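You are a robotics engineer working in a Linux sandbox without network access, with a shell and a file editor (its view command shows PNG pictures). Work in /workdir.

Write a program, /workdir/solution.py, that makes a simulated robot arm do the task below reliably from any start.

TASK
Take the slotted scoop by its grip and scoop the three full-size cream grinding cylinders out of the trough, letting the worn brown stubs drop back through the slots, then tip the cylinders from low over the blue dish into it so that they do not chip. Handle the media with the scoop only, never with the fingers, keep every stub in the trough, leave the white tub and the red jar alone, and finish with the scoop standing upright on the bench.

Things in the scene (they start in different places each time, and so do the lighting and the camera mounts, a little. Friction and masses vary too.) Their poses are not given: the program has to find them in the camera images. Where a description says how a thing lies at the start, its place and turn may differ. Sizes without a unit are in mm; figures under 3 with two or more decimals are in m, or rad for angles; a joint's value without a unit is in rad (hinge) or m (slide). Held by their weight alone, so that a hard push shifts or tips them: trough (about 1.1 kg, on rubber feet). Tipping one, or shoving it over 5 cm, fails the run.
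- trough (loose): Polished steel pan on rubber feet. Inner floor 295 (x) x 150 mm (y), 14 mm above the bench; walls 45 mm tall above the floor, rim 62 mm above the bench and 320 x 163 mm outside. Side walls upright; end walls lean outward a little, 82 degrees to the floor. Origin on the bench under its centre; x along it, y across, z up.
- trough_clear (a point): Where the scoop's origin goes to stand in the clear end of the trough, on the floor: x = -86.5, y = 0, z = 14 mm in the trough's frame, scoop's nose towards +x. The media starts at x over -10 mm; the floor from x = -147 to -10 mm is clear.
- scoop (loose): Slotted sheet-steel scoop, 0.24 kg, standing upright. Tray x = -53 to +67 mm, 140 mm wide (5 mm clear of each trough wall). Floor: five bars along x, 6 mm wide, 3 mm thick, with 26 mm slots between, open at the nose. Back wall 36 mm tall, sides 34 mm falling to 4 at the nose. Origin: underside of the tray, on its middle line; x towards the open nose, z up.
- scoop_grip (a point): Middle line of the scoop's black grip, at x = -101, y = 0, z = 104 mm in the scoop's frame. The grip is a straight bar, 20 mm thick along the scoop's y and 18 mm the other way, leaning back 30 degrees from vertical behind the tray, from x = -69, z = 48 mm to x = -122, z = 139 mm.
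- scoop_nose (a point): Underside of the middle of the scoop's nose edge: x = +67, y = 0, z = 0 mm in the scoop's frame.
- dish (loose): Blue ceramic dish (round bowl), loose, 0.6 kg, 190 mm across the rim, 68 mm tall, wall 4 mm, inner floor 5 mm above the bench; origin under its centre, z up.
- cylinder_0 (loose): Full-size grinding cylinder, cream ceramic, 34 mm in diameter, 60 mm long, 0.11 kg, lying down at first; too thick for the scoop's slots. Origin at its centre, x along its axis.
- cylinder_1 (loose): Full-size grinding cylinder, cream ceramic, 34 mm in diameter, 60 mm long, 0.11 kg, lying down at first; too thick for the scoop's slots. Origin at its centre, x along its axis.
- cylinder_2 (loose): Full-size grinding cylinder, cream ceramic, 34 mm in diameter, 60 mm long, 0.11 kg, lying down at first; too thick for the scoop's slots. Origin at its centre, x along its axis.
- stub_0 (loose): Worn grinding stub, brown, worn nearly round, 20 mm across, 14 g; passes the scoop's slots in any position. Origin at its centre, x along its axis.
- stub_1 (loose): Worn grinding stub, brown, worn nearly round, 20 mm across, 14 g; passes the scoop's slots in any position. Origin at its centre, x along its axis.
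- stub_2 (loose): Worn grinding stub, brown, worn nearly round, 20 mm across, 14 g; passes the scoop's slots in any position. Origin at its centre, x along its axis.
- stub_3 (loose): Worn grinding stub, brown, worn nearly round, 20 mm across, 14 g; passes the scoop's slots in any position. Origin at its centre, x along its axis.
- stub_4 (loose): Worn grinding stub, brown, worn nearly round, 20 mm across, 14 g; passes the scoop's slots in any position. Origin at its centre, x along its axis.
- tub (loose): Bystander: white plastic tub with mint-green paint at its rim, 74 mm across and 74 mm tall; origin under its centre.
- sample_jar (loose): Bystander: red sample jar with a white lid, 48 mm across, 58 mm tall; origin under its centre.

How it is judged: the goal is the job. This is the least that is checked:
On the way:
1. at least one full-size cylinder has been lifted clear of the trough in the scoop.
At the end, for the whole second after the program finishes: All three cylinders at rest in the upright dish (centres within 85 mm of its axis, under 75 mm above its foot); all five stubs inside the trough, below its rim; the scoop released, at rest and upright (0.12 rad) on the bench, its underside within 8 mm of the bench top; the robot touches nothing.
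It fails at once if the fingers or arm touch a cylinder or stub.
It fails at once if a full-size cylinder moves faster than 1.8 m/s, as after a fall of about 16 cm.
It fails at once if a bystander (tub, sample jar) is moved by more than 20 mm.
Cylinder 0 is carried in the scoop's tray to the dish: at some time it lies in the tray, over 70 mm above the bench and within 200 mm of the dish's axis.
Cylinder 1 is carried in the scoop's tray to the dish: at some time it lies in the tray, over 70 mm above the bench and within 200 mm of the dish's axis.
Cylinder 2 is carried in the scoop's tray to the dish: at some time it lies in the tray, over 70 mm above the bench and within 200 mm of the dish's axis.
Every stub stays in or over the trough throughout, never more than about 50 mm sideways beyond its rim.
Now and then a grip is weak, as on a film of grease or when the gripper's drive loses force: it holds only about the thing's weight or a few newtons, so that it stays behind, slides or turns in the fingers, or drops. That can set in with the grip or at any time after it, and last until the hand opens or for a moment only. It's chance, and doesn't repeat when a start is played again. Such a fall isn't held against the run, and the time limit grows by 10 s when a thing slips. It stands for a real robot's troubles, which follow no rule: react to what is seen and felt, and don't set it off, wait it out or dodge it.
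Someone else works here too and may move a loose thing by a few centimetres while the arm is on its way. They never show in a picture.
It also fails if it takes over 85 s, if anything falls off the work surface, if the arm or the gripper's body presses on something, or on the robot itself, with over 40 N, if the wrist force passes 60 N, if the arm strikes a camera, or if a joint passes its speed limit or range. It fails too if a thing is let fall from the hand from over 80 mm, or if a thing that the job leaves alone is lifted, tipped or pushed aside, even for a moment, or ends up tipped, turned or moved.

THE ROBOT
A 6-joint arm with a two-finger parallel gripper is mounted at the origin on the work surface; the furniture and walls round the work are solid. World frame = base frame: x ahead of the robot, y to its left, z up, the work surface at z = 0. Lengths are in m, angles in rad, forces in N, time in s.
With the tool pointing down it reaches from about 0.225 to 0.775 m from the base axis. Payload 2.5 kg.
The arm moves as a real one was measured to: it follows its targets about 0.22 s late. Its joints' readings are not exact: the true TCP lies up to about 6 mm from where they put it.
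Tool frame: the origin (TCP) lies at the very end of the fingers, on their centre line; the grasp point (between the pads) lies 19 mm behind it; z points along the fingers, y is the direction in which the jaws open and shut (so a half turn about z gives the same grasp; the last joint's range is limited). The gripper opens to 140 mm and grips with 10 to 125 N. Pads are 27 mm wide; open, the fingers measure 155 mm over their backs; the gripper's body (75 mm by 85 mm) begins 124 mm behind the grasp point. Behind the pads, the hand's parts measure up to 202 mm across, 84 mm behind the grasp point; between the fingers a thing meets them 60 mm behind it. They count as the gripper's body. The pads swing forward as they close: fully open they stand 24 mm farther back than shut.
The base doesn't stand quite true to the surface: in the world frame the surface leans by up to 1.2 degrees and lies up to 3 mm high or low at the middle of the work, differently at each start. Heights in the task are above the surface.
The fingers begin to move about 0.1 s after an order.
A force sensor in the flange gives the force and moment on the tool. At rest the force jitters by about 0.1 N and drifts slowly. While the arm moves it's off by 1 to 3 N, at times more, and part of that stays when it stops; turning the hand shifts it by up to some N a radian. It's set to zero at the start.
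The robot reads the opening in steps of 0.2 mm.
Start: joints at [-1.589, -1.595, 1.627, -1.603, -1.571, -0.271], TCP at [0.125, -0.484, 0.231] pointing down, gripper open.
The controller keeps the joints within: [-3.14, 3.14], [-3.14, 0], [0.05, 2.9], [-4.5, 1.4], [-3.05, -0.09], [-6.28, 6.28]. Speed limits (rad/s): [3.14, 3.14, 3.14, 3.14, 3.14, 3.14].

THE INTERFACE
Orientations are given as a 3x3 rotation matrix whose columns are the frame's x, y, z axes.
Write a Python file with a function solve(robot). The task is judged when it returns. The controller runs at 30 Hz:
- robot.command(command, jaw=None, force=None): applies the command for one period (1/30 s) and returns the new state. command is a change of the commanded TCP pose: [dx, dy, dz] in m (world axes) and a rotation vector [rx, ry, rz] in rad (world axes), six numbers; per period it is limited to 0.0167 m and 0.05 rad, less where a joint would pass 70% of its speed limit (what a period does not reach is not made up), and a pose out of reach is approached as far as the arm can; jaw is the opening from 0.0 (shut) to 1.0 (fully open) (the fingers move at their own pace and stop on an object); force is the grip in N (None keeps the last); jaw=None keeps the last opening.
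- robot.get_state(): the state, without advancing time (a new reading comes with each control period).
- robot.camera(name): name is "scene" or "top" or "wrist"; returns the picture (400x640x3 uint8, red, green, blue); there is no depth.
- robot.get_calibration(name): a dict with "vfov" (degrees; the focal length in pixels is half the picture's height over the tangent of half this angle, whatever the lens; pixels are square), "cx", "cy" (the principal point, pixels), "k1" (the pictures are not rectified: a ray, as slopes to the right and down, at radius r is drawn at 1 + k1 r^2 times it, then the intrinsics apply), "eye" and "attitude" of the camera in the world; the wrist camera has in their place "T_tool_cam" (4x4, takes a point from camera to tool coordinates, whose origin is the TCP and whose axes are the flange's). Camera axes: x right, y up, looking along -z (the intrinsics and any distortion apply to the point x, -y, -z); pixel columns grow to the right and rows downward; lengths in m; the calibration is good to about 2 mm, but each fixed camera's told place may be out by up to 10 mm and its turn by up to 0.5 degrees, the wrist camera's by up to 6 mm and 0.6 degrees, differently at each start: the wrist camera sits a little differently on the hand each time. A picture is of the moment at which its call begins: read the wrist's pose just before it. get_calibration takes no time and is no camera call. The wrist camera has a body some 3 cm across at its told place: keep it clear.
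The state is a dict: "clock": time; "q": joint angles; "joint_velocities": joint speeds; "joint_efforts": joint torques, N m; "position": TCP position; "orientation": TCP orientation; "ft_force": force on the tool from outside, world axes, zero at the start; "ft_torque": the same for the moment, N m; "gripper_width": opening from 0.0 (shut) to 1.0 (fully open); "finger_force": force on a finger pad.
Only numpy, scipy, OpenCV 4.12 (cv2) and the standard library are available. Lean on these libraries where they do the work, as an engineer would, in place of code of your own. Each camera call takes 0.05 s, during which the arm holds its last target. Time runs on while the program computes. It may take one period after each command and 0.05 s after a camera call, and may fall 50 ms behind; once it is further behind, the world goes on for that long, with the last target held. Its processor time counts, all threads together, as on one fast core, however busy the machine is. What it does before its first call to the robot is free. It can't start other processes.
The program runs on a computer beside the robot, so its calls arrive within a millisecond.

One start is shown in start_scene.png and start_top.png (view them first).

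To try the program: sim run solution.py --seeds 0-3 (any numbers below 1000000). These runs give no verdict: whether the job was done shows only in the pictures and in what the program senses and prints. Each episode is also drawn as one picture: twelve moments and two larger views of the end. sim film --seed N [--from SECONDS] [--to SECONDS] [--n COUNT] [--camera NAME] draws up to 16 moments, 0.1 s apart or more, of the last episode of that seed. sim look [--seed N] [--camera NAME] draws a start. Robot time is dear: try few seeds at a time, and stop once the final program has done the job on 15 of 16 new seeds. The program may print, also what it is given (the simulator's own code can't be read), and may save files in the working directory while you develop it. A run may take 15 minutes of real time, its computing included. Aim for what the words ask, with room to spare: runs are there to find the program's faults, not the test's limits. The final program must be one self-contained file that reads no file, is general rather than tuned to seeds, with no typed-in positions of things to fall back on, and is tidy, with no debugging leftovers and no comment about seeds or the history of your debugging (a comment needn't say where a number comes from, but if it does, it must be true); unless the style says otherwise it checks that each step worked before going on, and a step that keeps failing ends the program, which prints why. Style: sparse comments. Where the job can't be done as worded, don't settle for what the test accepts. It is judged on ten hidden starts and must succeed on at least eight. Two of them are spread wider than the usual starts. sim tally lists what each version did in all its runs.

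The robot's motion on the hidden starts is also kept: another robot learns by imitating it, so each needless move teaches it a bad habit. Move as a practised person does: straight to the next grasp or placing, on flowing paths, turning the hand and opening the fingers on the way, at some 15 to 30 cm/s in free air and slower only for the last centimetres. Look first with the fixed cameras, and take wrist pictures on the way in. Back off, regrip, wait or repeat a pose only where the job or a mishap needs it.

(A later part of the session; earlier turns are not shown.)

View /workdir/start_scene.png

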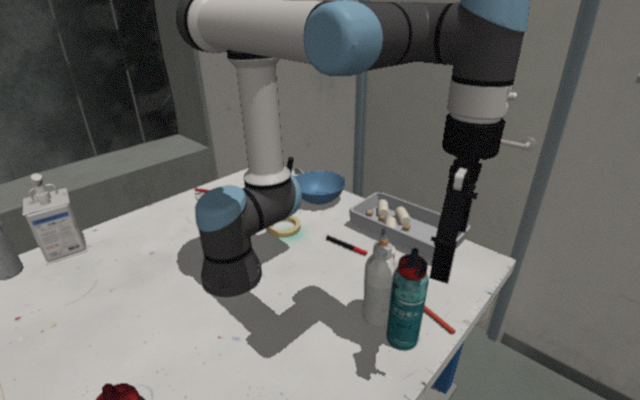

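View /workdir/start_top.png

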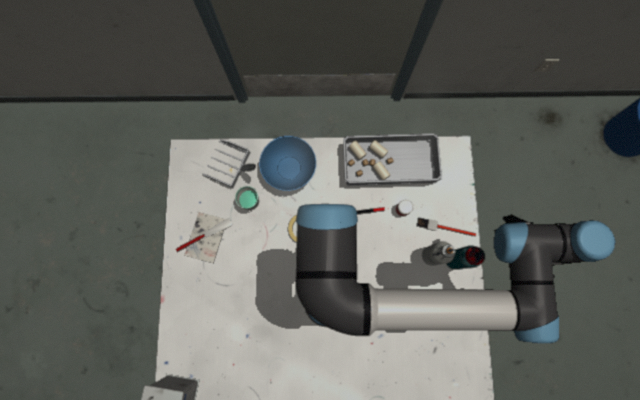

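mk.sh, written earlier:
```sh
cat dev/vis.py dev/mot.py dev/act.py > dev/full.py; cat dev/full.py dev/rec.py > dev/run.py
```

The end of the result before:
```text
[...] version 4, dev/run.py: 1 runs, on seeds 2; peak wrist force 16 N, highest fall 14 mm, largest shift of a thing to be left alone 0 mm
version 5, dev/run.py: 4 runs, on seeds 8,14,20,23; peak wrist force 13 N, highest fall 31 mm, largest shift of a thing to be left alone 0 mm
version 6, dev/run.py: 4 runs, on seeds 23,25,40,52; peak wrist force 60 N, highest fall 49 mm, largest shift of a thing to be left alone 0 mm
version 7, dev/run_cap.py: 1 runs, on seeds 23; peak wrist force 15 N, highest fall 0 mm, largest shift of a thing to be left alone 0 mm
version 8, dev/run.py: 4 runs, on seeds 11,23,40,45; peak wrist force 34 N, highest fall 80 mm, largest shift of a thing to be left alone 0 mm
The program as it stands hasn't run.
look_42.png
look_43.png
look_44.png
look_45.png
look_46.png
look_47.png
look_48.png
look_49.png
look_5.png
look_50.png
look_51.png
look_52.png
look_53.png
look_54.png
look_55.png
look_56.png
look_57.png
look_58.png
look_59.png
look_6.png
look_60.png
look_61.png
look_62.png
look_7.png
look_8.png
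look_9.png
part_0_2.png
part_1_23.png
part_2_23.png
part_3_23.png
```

```bash
cd /workdir && cat -n solution.py | sed -n 993,1150p
```

```bash
cd /workdir && sh mk.sh && sim run dev/run.py --seeds 23,40
```

```text
   993	
   994	    def cradle(self):
   995	        """Raises the nose along the end wall so that the cylinders roll back, then draws it away from the
   996	        wall, so that one left on the tips can only fall back into the trough."""
   997	        x = at(inv(self.trough) @ self.arm.target() @ self.held, NOSE)[0] - 0.116
   998	
   999	        def tilt(back, z, pitch, lead, y=0.0, turn=0.4):
  1000	            self.go(lambda: placed(self.trough, HEEL, (x - back, y, self.floor + z), pitch), lead, self.watch_tray,
  1001	                    pivot=HEEL, speed=0.08, turn=turn, ramp=0.35, every=0.25)
  1002	
  1003	        self.perched = False
  1004	        tilt(0, 0.008, -13 * DEG, 0.3)
  1005	        tilt(0.018, 0.016, CRADLE, 0.15)
  1006	        for _ in range(3):
  1007	            self.look(self.watch_tray)
  1008	            if not self.perched:
  1009	                return
  1010	            tilt(0.025, 0.008, -36 * DEG, 0.1, 0.002)
  1011	            tilt(0.012, 0.008, -36 * DEG, 0, -0.002)
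  1012	            tilt(0.03, 0.012, CRADLE, 0, 0, 0.6)
  1013	
  1014	    def pour_pose(self, x, z, pitch):
  1015	        """The nose never points far outward, which keeps the wrist within reach."""
  1016	        bearing = np.arctan2(self.dish[1], self.dish[0])
  1017	        across = wrap(angles(self.trough)[0] - bearing)
  1018	        yaw = bearing + np.copysign(max(abs(across), 65 * DEG), across)
  1019	        return placed(pose(self.dish, yaw), LIP, (x, 0, z), pitch)
  1020	
  1021	    def carry_to_dish(self):
  1022	        """Leaves the trough only without stubs. Returns the number of cylinders brought over the dish."""
  1023	        def empty():
  1024	            return len(self.loads) > 2 and max(self.loads[-2:]) < 0.35
  1025	
  1026	        def watch(view):
  1027	            self.watch_tray(view)
  1028	            self.watch_dish(view)
  1029	
  1030	        self.browns.clear()
  1031	        self.loads, self.dish_seen = [], False
  1032	        self.rise(CARRY_Z + self.trough[2, 3] - self.home[2, 3], 0.25, watch=self.watch_tray, speed=0.12, ramp=0.35, every=0.2)
  1033	        for pitch in (-10, -2, 5, 14, None):
  1034	            if not self.stub_aboard():
  1035	                self.go(lambda: self.pour_pose(-0.055, 0.112, CRADLE), 0.3, watch, lambda: self.stub_aboard() or empty(),
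  1036	                        speed=0.22, every=0.25, gently=True)
  1037	            if not self.stub_aboard():
  1038	                return 0 if empty() or not self.loads else max(1, int(np.median(self.loads[-5:]) + 0.55))
  1039	            if pitch is None:
  1040	                raise Failure("a stub stays in the scoop")
  1041	            self.shake(pitch * DEG)
  1042	
  1043	    def shake(self, pitch):
  1044	        """Sieves over the middle of the trough; the lower the nose, the less the cylinders pinch a stub."""
  1045	        def spot(x, y, pitch, roll=0.0):
  1046	            return placed(self.trough, np.zeros(3), (x, y, 0.095 - 0.04 * np.sin(min(pitch, 0))), pitch, roll)
  1047	
  1048	        self.go(lambda: spot(0, 0, CRADLE), 0.15, speed=0.2, ramp=0.3)
  1049	        for side in (1, -1, 1, -1):
  1050	            self.go(lambda: spot(0, 0.012 * side, pitch, 9 * DEG * side), 0.06, pivot=np.zeros(3), speed=0.4, turn=1.3,
  1051	                    ramp=0.12, every=np.inf)
  1052	        self.go(lambda: spot(0, 0, CRADLE), 0.1, ramp=0.25)
  1053	        self.browns.clear()
  1054	        self.loads = []
  1055	        self.go(lambda: spot(0.07, 0, CRADLE), 0.25, self.watch_tray, speed=0.1, ramp=0.3, every=0.15)
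  1056	
  1057	    def pour(self, load):
  1058	        self.go(lambda: self.pour_pose(-0.055, 0.083, 2 * DEG), 0.35, self.watch_dish,
  1059	                lambda: not self.dish_seen and self.arm.clock() == self.looked, pivot=LIP, turn=0.5, ramp=0.35)
  1060	        if not self.dish_seen:
  1061	            foot, share = find_dish(self.look())
  1062	            if share < 0.3:
  1063	                raise Failure("the dish is not where it was")
  1064	            self.dish = foot + [0, 0, self.dish[2]]
  1065	            self.go(lambda: self.pour_pose(-0.055, 0.112, CRADLE), 0.2, self.watch_dish, speed=0.2)
  1066	            self.go(lambda: self.pour_pose(-0.055, 0.083, 2 * DEG), 0.35, self.watch_dish, pivot=LIP, turn=0.5, ramp=0.35)
  1067	        self.go(lambda: self.pour_pose(-0.055, 0.085, 36 * DEG), 0.3, pivot=LIP, turn=0.5, ramp=0.35)
  1068	        # Drawing the bars back frees a cylinder that has come to rest against the others.
  1069	        for pitch in (42, 54, 62):
  1070	            self.go(lambda: self.pour_pose(-0.078, 0.078 + 0.04 * np.sin(pitch * DEG), pitch * DEG), pivot=LIP,
  1071	                    speed=0.08, turn=0.5, ramp=0.3)
  1072	            view = self.look()
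  1073	            cream, _ = tray_contents(view, view.hand @ self.held, self.tint)
  1074	            if cylinders_worth(cream & (TRAY_PLANE[..., 0] < 0.05)) < 0.25:
  1075	                break
  1076	        else:
  1077	            raise Failure("a cylinder stays in the scoop")
  1078	        self.delivered += load
  1079	        seen = [dish_contents(view, self.dish)]
  1080	        self.go(lambda: self.pour_pose(-0.065, 0.125, 0), 0.45, lambda view: seen.append(dish_contents(view, self.dish)), pivot=LIP)
  1081	        if max(seen) > CYLINDERS - 0.7:
  1082	            self.delivered = CYLINDERS
  1083	        if max(seen) < 0.3 * self.delivered:
  1084	            raise Failure("the cylinders are not in the dish")
  1085	
  1086	    def work(self):
  1087	        """From wherever the scoop has just been picked up, until the dish is full."""
  1088	        T = inv(self.trough) @ self.scoop
  1089	        entered = self.over_trough(self.scoop) and lean(T) < 6 * DEG and T[2, 3] < FLOOR + 0.008
  1090	        if entered:
  1091	            self.zero, self.floor = self.arm.force(12), at(T, NOSE)[2]
  1092	        elif self.spilled:
  1093	            self.rise(CARRY_Z + 0.01, 0.2, speed=0.12)
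  1094	            level = self.arm.target() @ self.held
  1095	            level = placed(upright(level), HEEL, (HEEL[0], 0, self.home[2, 3] + CARRY_Z + 0.01 - level[2, 3]), 0)
  1096	            self.go(lambda: level, 0.2, speed=0.15)
  1097	            self.deliver()
  1098	        empty = 0
  1099	        while self.delivered < CYLINDERS:
  1100	            if empty == 2 or self.arm.clock() > LAST_SWEEP_TIME:
  1101	                raise Failure(f"only {self.delivered} of the {CYLINDERS} cylinders were brought to the dish")
  1102	            if not entered:
  1103	                self.enter_trough()
  1104	            entered, self.spilled = False, True
  1105	            self.sweep()
  1106	            self.cradle()
  1107	            empty += not self.deliver()
  1108	
  1109	    def deliver(self):
  1110	        load = self.carry_to_dish()
  1111	        if load:
  1112	            self.pour(load)
  1113	        self.spilled = False
  1114	        return load
  1115	
  1116	    def run(self):
  1117	        self.spilled = False
  1118	        trouble = None
  1119	        self.survey()
  1120	        self.approach_from_start()
  1121	        for slips in range(6):
  1122	            try:
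  1123	                if slips:
  1124	                    self.recover()
  1125	                self.pick_up()
  1126	                try:
  1127	                    if trouble is None:
  1128	                        self.work()
  1129	                except Failure as why:
  1130	                    trouble = why
  1131	                self.put_down()
  1132	            except Slip as what:
  1133	                print(f"{self.arm.clock():.1f} s: {what}")
  1134	                continue
  1135	            if trouble:
  1136	                raise trouble
  1137	            return
  1138	        raise Failure("the scoop cannot be held")
  1139	
  1140	
  1141	def solve(robot):
  1142	    try:
  1143	        Job(robot).run()
  1144	        print("Done: the cylinders are in the dish and the scoop stands on the bench.")
  1145	    except Failure as why:
  1146	        print(f"Stopped: {why}.")
```

```text
seed 23: ran (27.99 s, 0.12 s of it while the program computed)
  peaks (forces smoothed over 0.04 s; joint_speed as a share of its limit): {'wrist_N': 16.99, 'joint_speed': 0.29}; upsets: ['scoop was moved 27 mm at 2.6 s']
  printed:
    8.71 enter_trough 0.011
    11.56 sweep [144.3  -0.6  13.   -0.1   3.   -0.2]
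    15.44 cradle
    19.26 carry_to_dish 3.0 [2.495 2.533 2.586 2.622 2.726 2.87  2.834 2.807 2.81  2.877]
    Done: the cylinders are in the dish and the scoop stands on the bench.
    dish [1.4, 1.44, 2.02] final [489.8  99.3  10.2  73.4   0.1  -1.4] 0.406 0.955
    /workdir/data/r_165_20354
seed 40: ran (25.71 s, 0.16 s of it while the program computed)
  peaks (forces smoothed over 0.04 s; joint_speed as a share of its limit): {'wrist_N': 19.9, 'joint_speed': 0.3}
  printed:
    10.06 enter_trough 0.012
    12.91 sweep [142.1  -0.6  13.5  -0.    3.1  -0. ]
    14.49 cradle
    16.73 carry_to_dish 3.0 [2.967 2.963 2.987 2.96  2.999]
    Done: the cylinders are in the dish and the scoop stands on the bench.
    dish [1.3, 1.21, 1.7] final [460.2 378.9  -3.6  80.3   0.8   1. ] 0.431 0.955
    /workdir/data/r_462_20405
seed 23 drawn, picture: /workdir/pics/film_19_23.png
seed 40 drawn, picture: /workdir/pics/film_19_40.png
2 run
```

View /workdir/pics/film_19_23.png

View /workdir/pics/film_19_40.png

```bash
cd /workdir && sim tally | tail -3; cat dev/plot.py; python3 dev/plot.py 165 11 28 18
```

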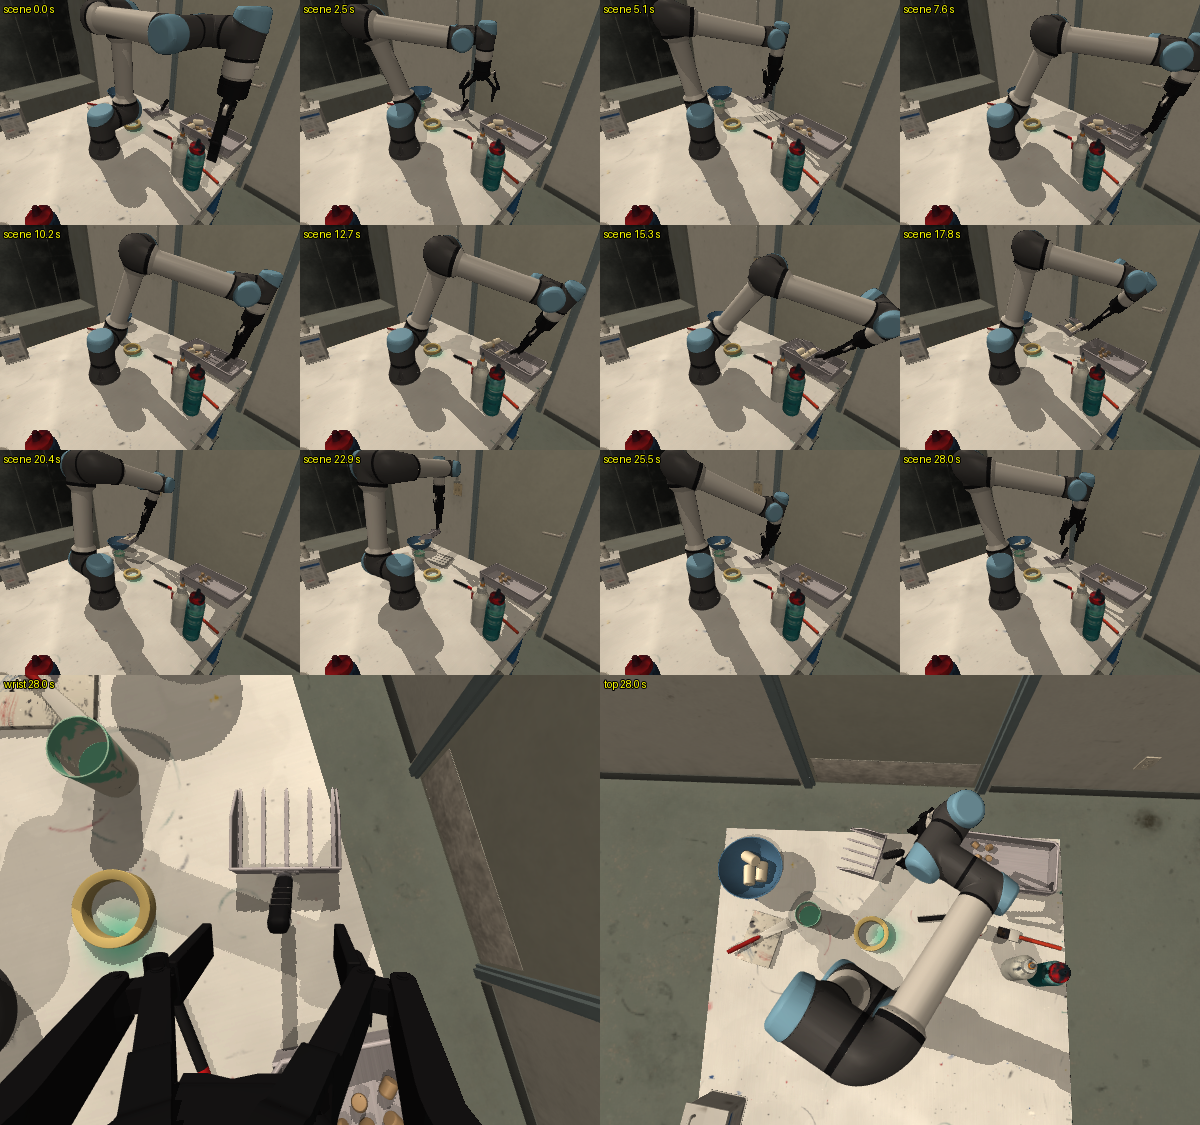

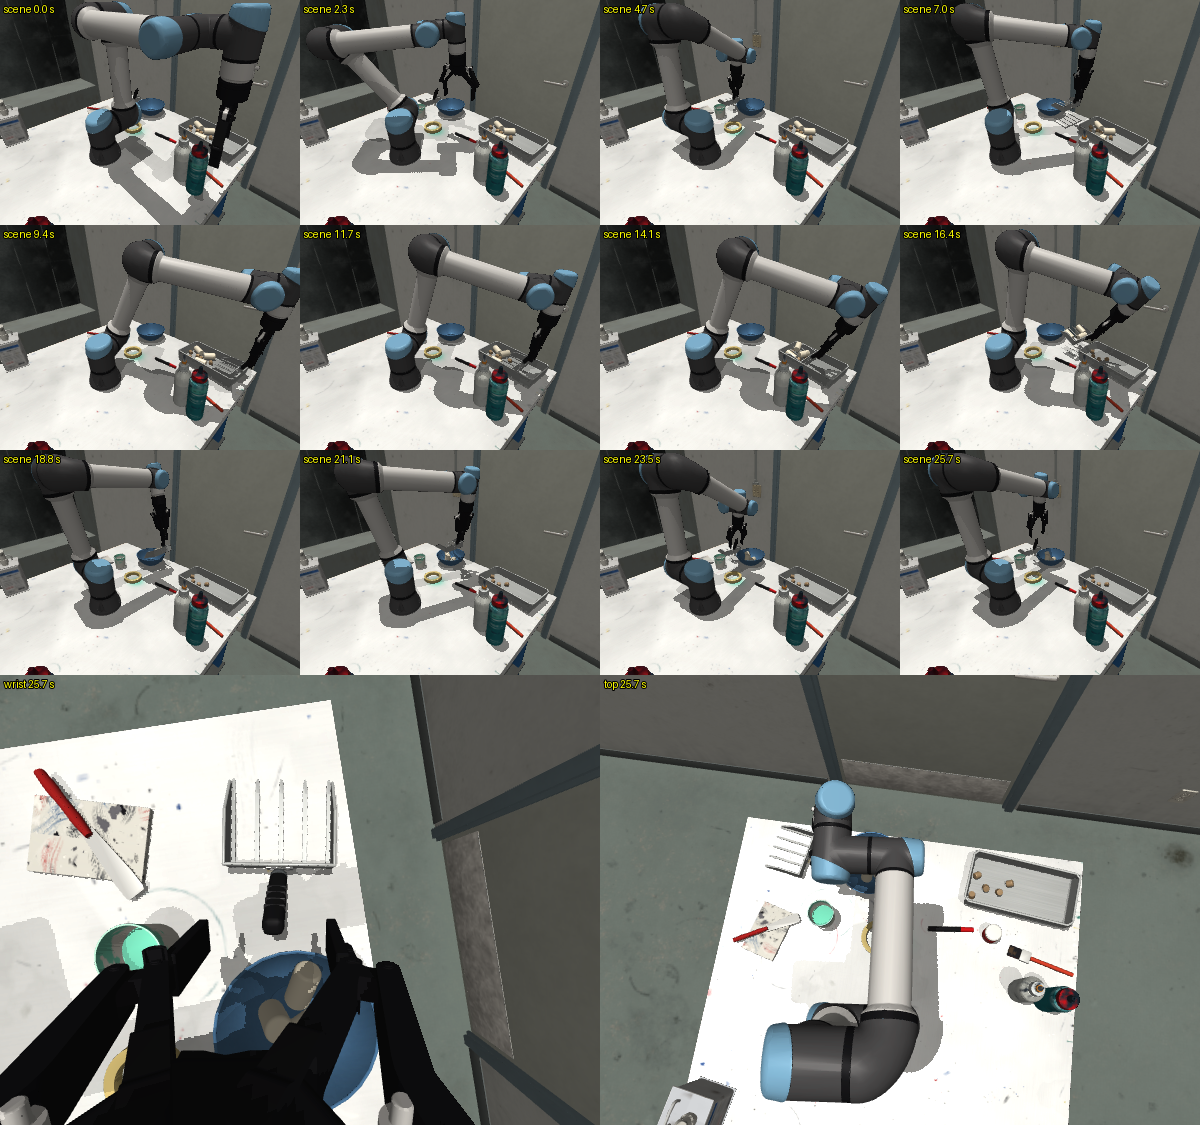

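```text
version 8, dev/run.py: 4 runs, on seeds 11,23,40,45; peak wrist force 34 N, highest fall 80 mm, largest shift of a thing to be left alone 0 mm
version 9, dev/run.py: 2 runs, on seeds 23,40; peak wrist force 20 N, highest fall 29 mm, largest shift of a thing to be left alone 0 mm
The program as it stands hasn't run.
import pickle,sys,cv2,numpy as np,glob,os
fn=sys.argv[1] if len(sys.argv)>1 and sys.argv[1]!='-' else max(glob.glob('data/r_*.pkl'),key=os.path.getmtime)
if not fn.endswith('.pkl'): fn=max(glob.glob(f'data/r_{fn}*.pkl'),key=os.path.getmtime)
t0,t1=(float(sys.argv[2]),float(sys.argv[3])) if len(sys.argv)>3 else (0,99)
nmax=int(sys.argv[4]) if len(sys.argv)>4 else 12
cal,log,tr=pickle.load(open(fn,'rb'))
tr=[x for x in tr if t0<=x[1]['clock']<=t1]
t=np.array([x[1]['clock'] for x in tr]);G=lambda k:np.array([x[1][k] for x in tr])
P=G('position');v=np.r_[0,np.linalg.norm(np.diff(P,axis=0),axis=1)/np.diff(t)]
W=1800;rows=[]
def panel(Y,name,H=170):
    Y=np.array(Y).reshape(len(t),-1);im=np.full((H,W,3),255,np.uint8);lo,hi=Y.min(),Y.max()+1e-6
    X=lambda a:((a-t[0])/(t[-1]-t[0])*(W-70)+60)
    for s in range(int(t[0])+1,int(t[-1])+1): cv2.line(im,(int(X(s)),0),(int(X(s)),H),(225,225,225));cv2.putText(im,str(s),(int(X(s)),H-3),0,.4,(0,0,0))
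    for y in np.linspace(lo,hi,5): r=int(H-12-(y-lo)/(hi-lo)*(H-24));cv2.line(im,(55,r),(W,r),(235,235,235));cv2.putText(im,f'{y:.3g}',(0,r+4),0,.4,(0,0,0))
    for k in range(Y.shape[1]): cv2.polylines(im,[np.c_[X(t),H-12-(Y[:,k]-lo)/(hi-lo)*(H-24)].astype(np.int32)],False,[(0,0,220),(0,150,0),(220,0,0)][k],1,cv2.LINE_AA)
    cv2.putText(im,name,(70,14),0,.5,(0,0,0));rows.append(im)
panel(G('ft_force'),'F',220);panel(G('ft_torque'),'M',140);panel(np.c_[v,P[:,2]],'speed,z',140);panel(np.c_[G('gripper_width'),G('finger_force')/125],'grip',90)
L=[l for l in log if t0<=l[1]['clock']<=t1 and l[0]=='wrist']
if len(L)>nmax: L=[L[int(round(i))] for i in np.linspace(0,len(L)-1,nmax)]
ims=[]
for n,s,im in L:
    m=np.ascontiguousarray(im[0:330,150:450,::-1]);cv2.putText(m,f"{s['clock']:.2f}",(3,16),0,.55,(0,255,255),2);ims.append(m)
while len(ims)%6: ims.append(ims[0]*0)
rows+=[np.hstack(ims[i:i+6]) for i in range(0,len(ims),6)]
cv2.imwrite('m.png',np.vstack(rows))
```

View /workdir/m.png

```bash
cd /workdir && ls -lt data/*.pkl | head -12; sim --help 2>&1 | head -40; sim tally --help 2>&1 | head
```

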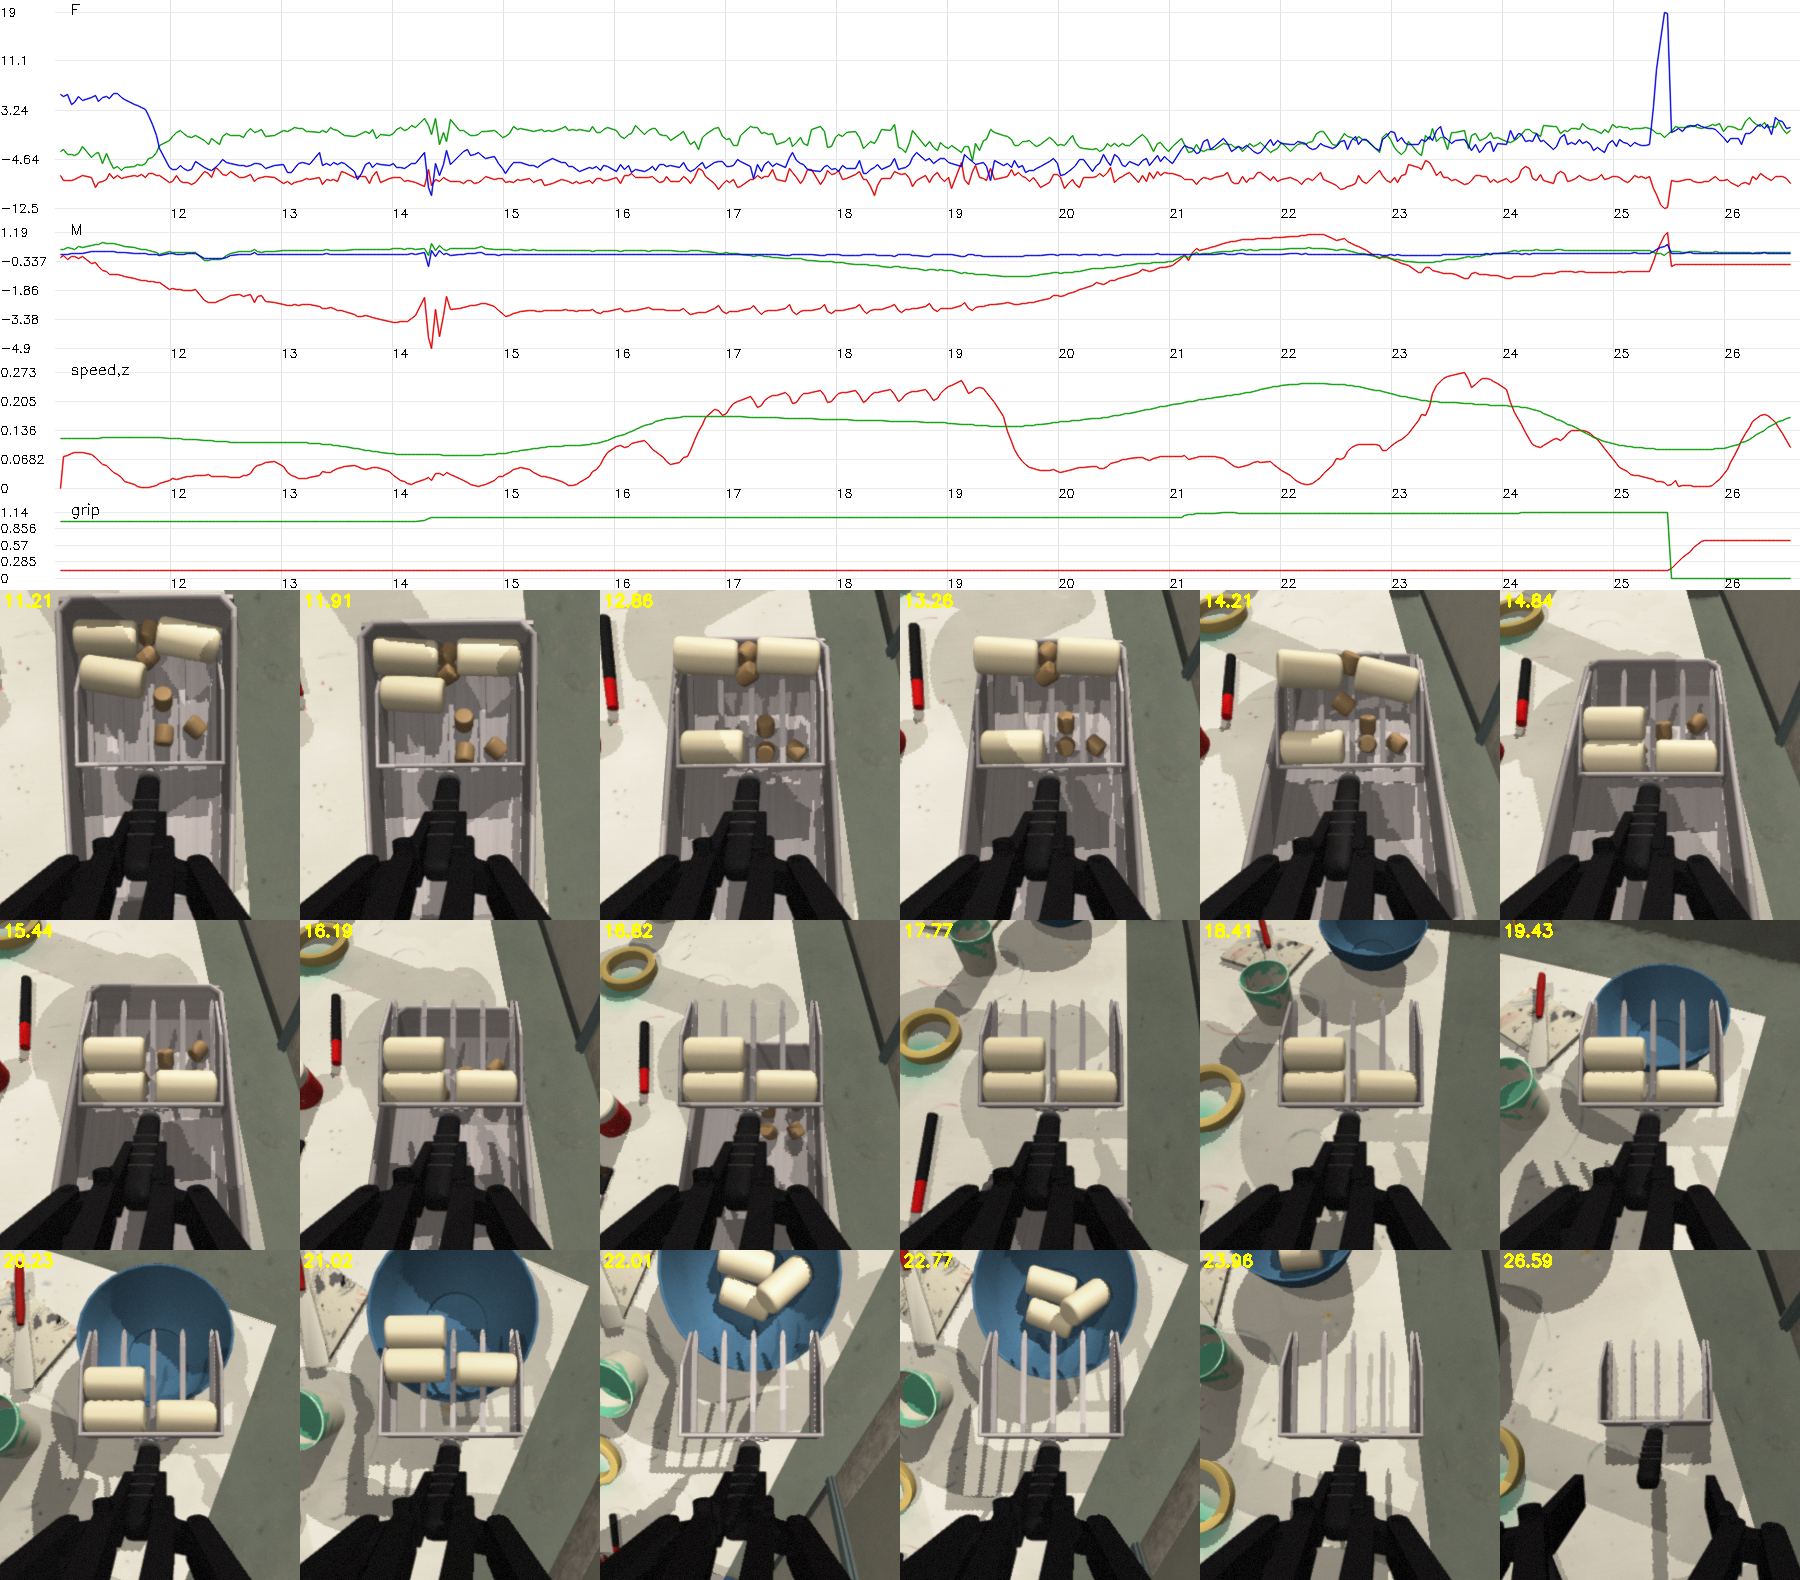

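```text
-rw-r--r-- 1 agent agent 47292241 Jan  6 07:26 data/r_462_20405.pkl
-rw-r--r-- 1 agent agent 54245612 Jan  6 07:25 data/r_165_20354.pkl
-rw-r--r-- 1 agent agent 48054444 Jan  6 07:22 data/r_462_20156.pkl
-rw-r--r-- 1 agent agent 45726866 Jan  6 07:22 data/r_768_20124.pkl
-rw-r--r-- 1 agent agent 55798818 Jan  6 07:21 data/r_165_20106.pkl
-rw-r--r-- 1 agent agent 47281985 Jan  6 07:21 data/r_112_20077.pkl
-rw-r--r-- 1 agent agent 55796154 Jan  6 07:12 data/r_462_19567.pkl
-rw-r--r-- 1 agent agent 57386473 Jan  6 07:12 data/r_150_19520.pkl
-rw-r--r-- 1 agent agent 48828303 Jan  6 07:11 data/r_600_19489.pkl
-rw-r--r-- 1 agent agent 44200548 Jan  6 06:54 data/r_s8_a.pkl
-rw-r--r-- 1 agent agent 44989736 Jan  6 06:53 data/r_s23_a.pkl
-rw-r--r-- 1 agent agent 44202436 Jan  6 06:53 data/r_s14_a.pkl
usage: sim [-h] {run,look,film,tally} ...

positional arguments:
  {run,look,film,tally}

options:
  -h, --help            show this help message and exit
usage: sim tally [-h] [program]

positional arguments:
  program

options:
  -h, --help  show this help message and exit
```

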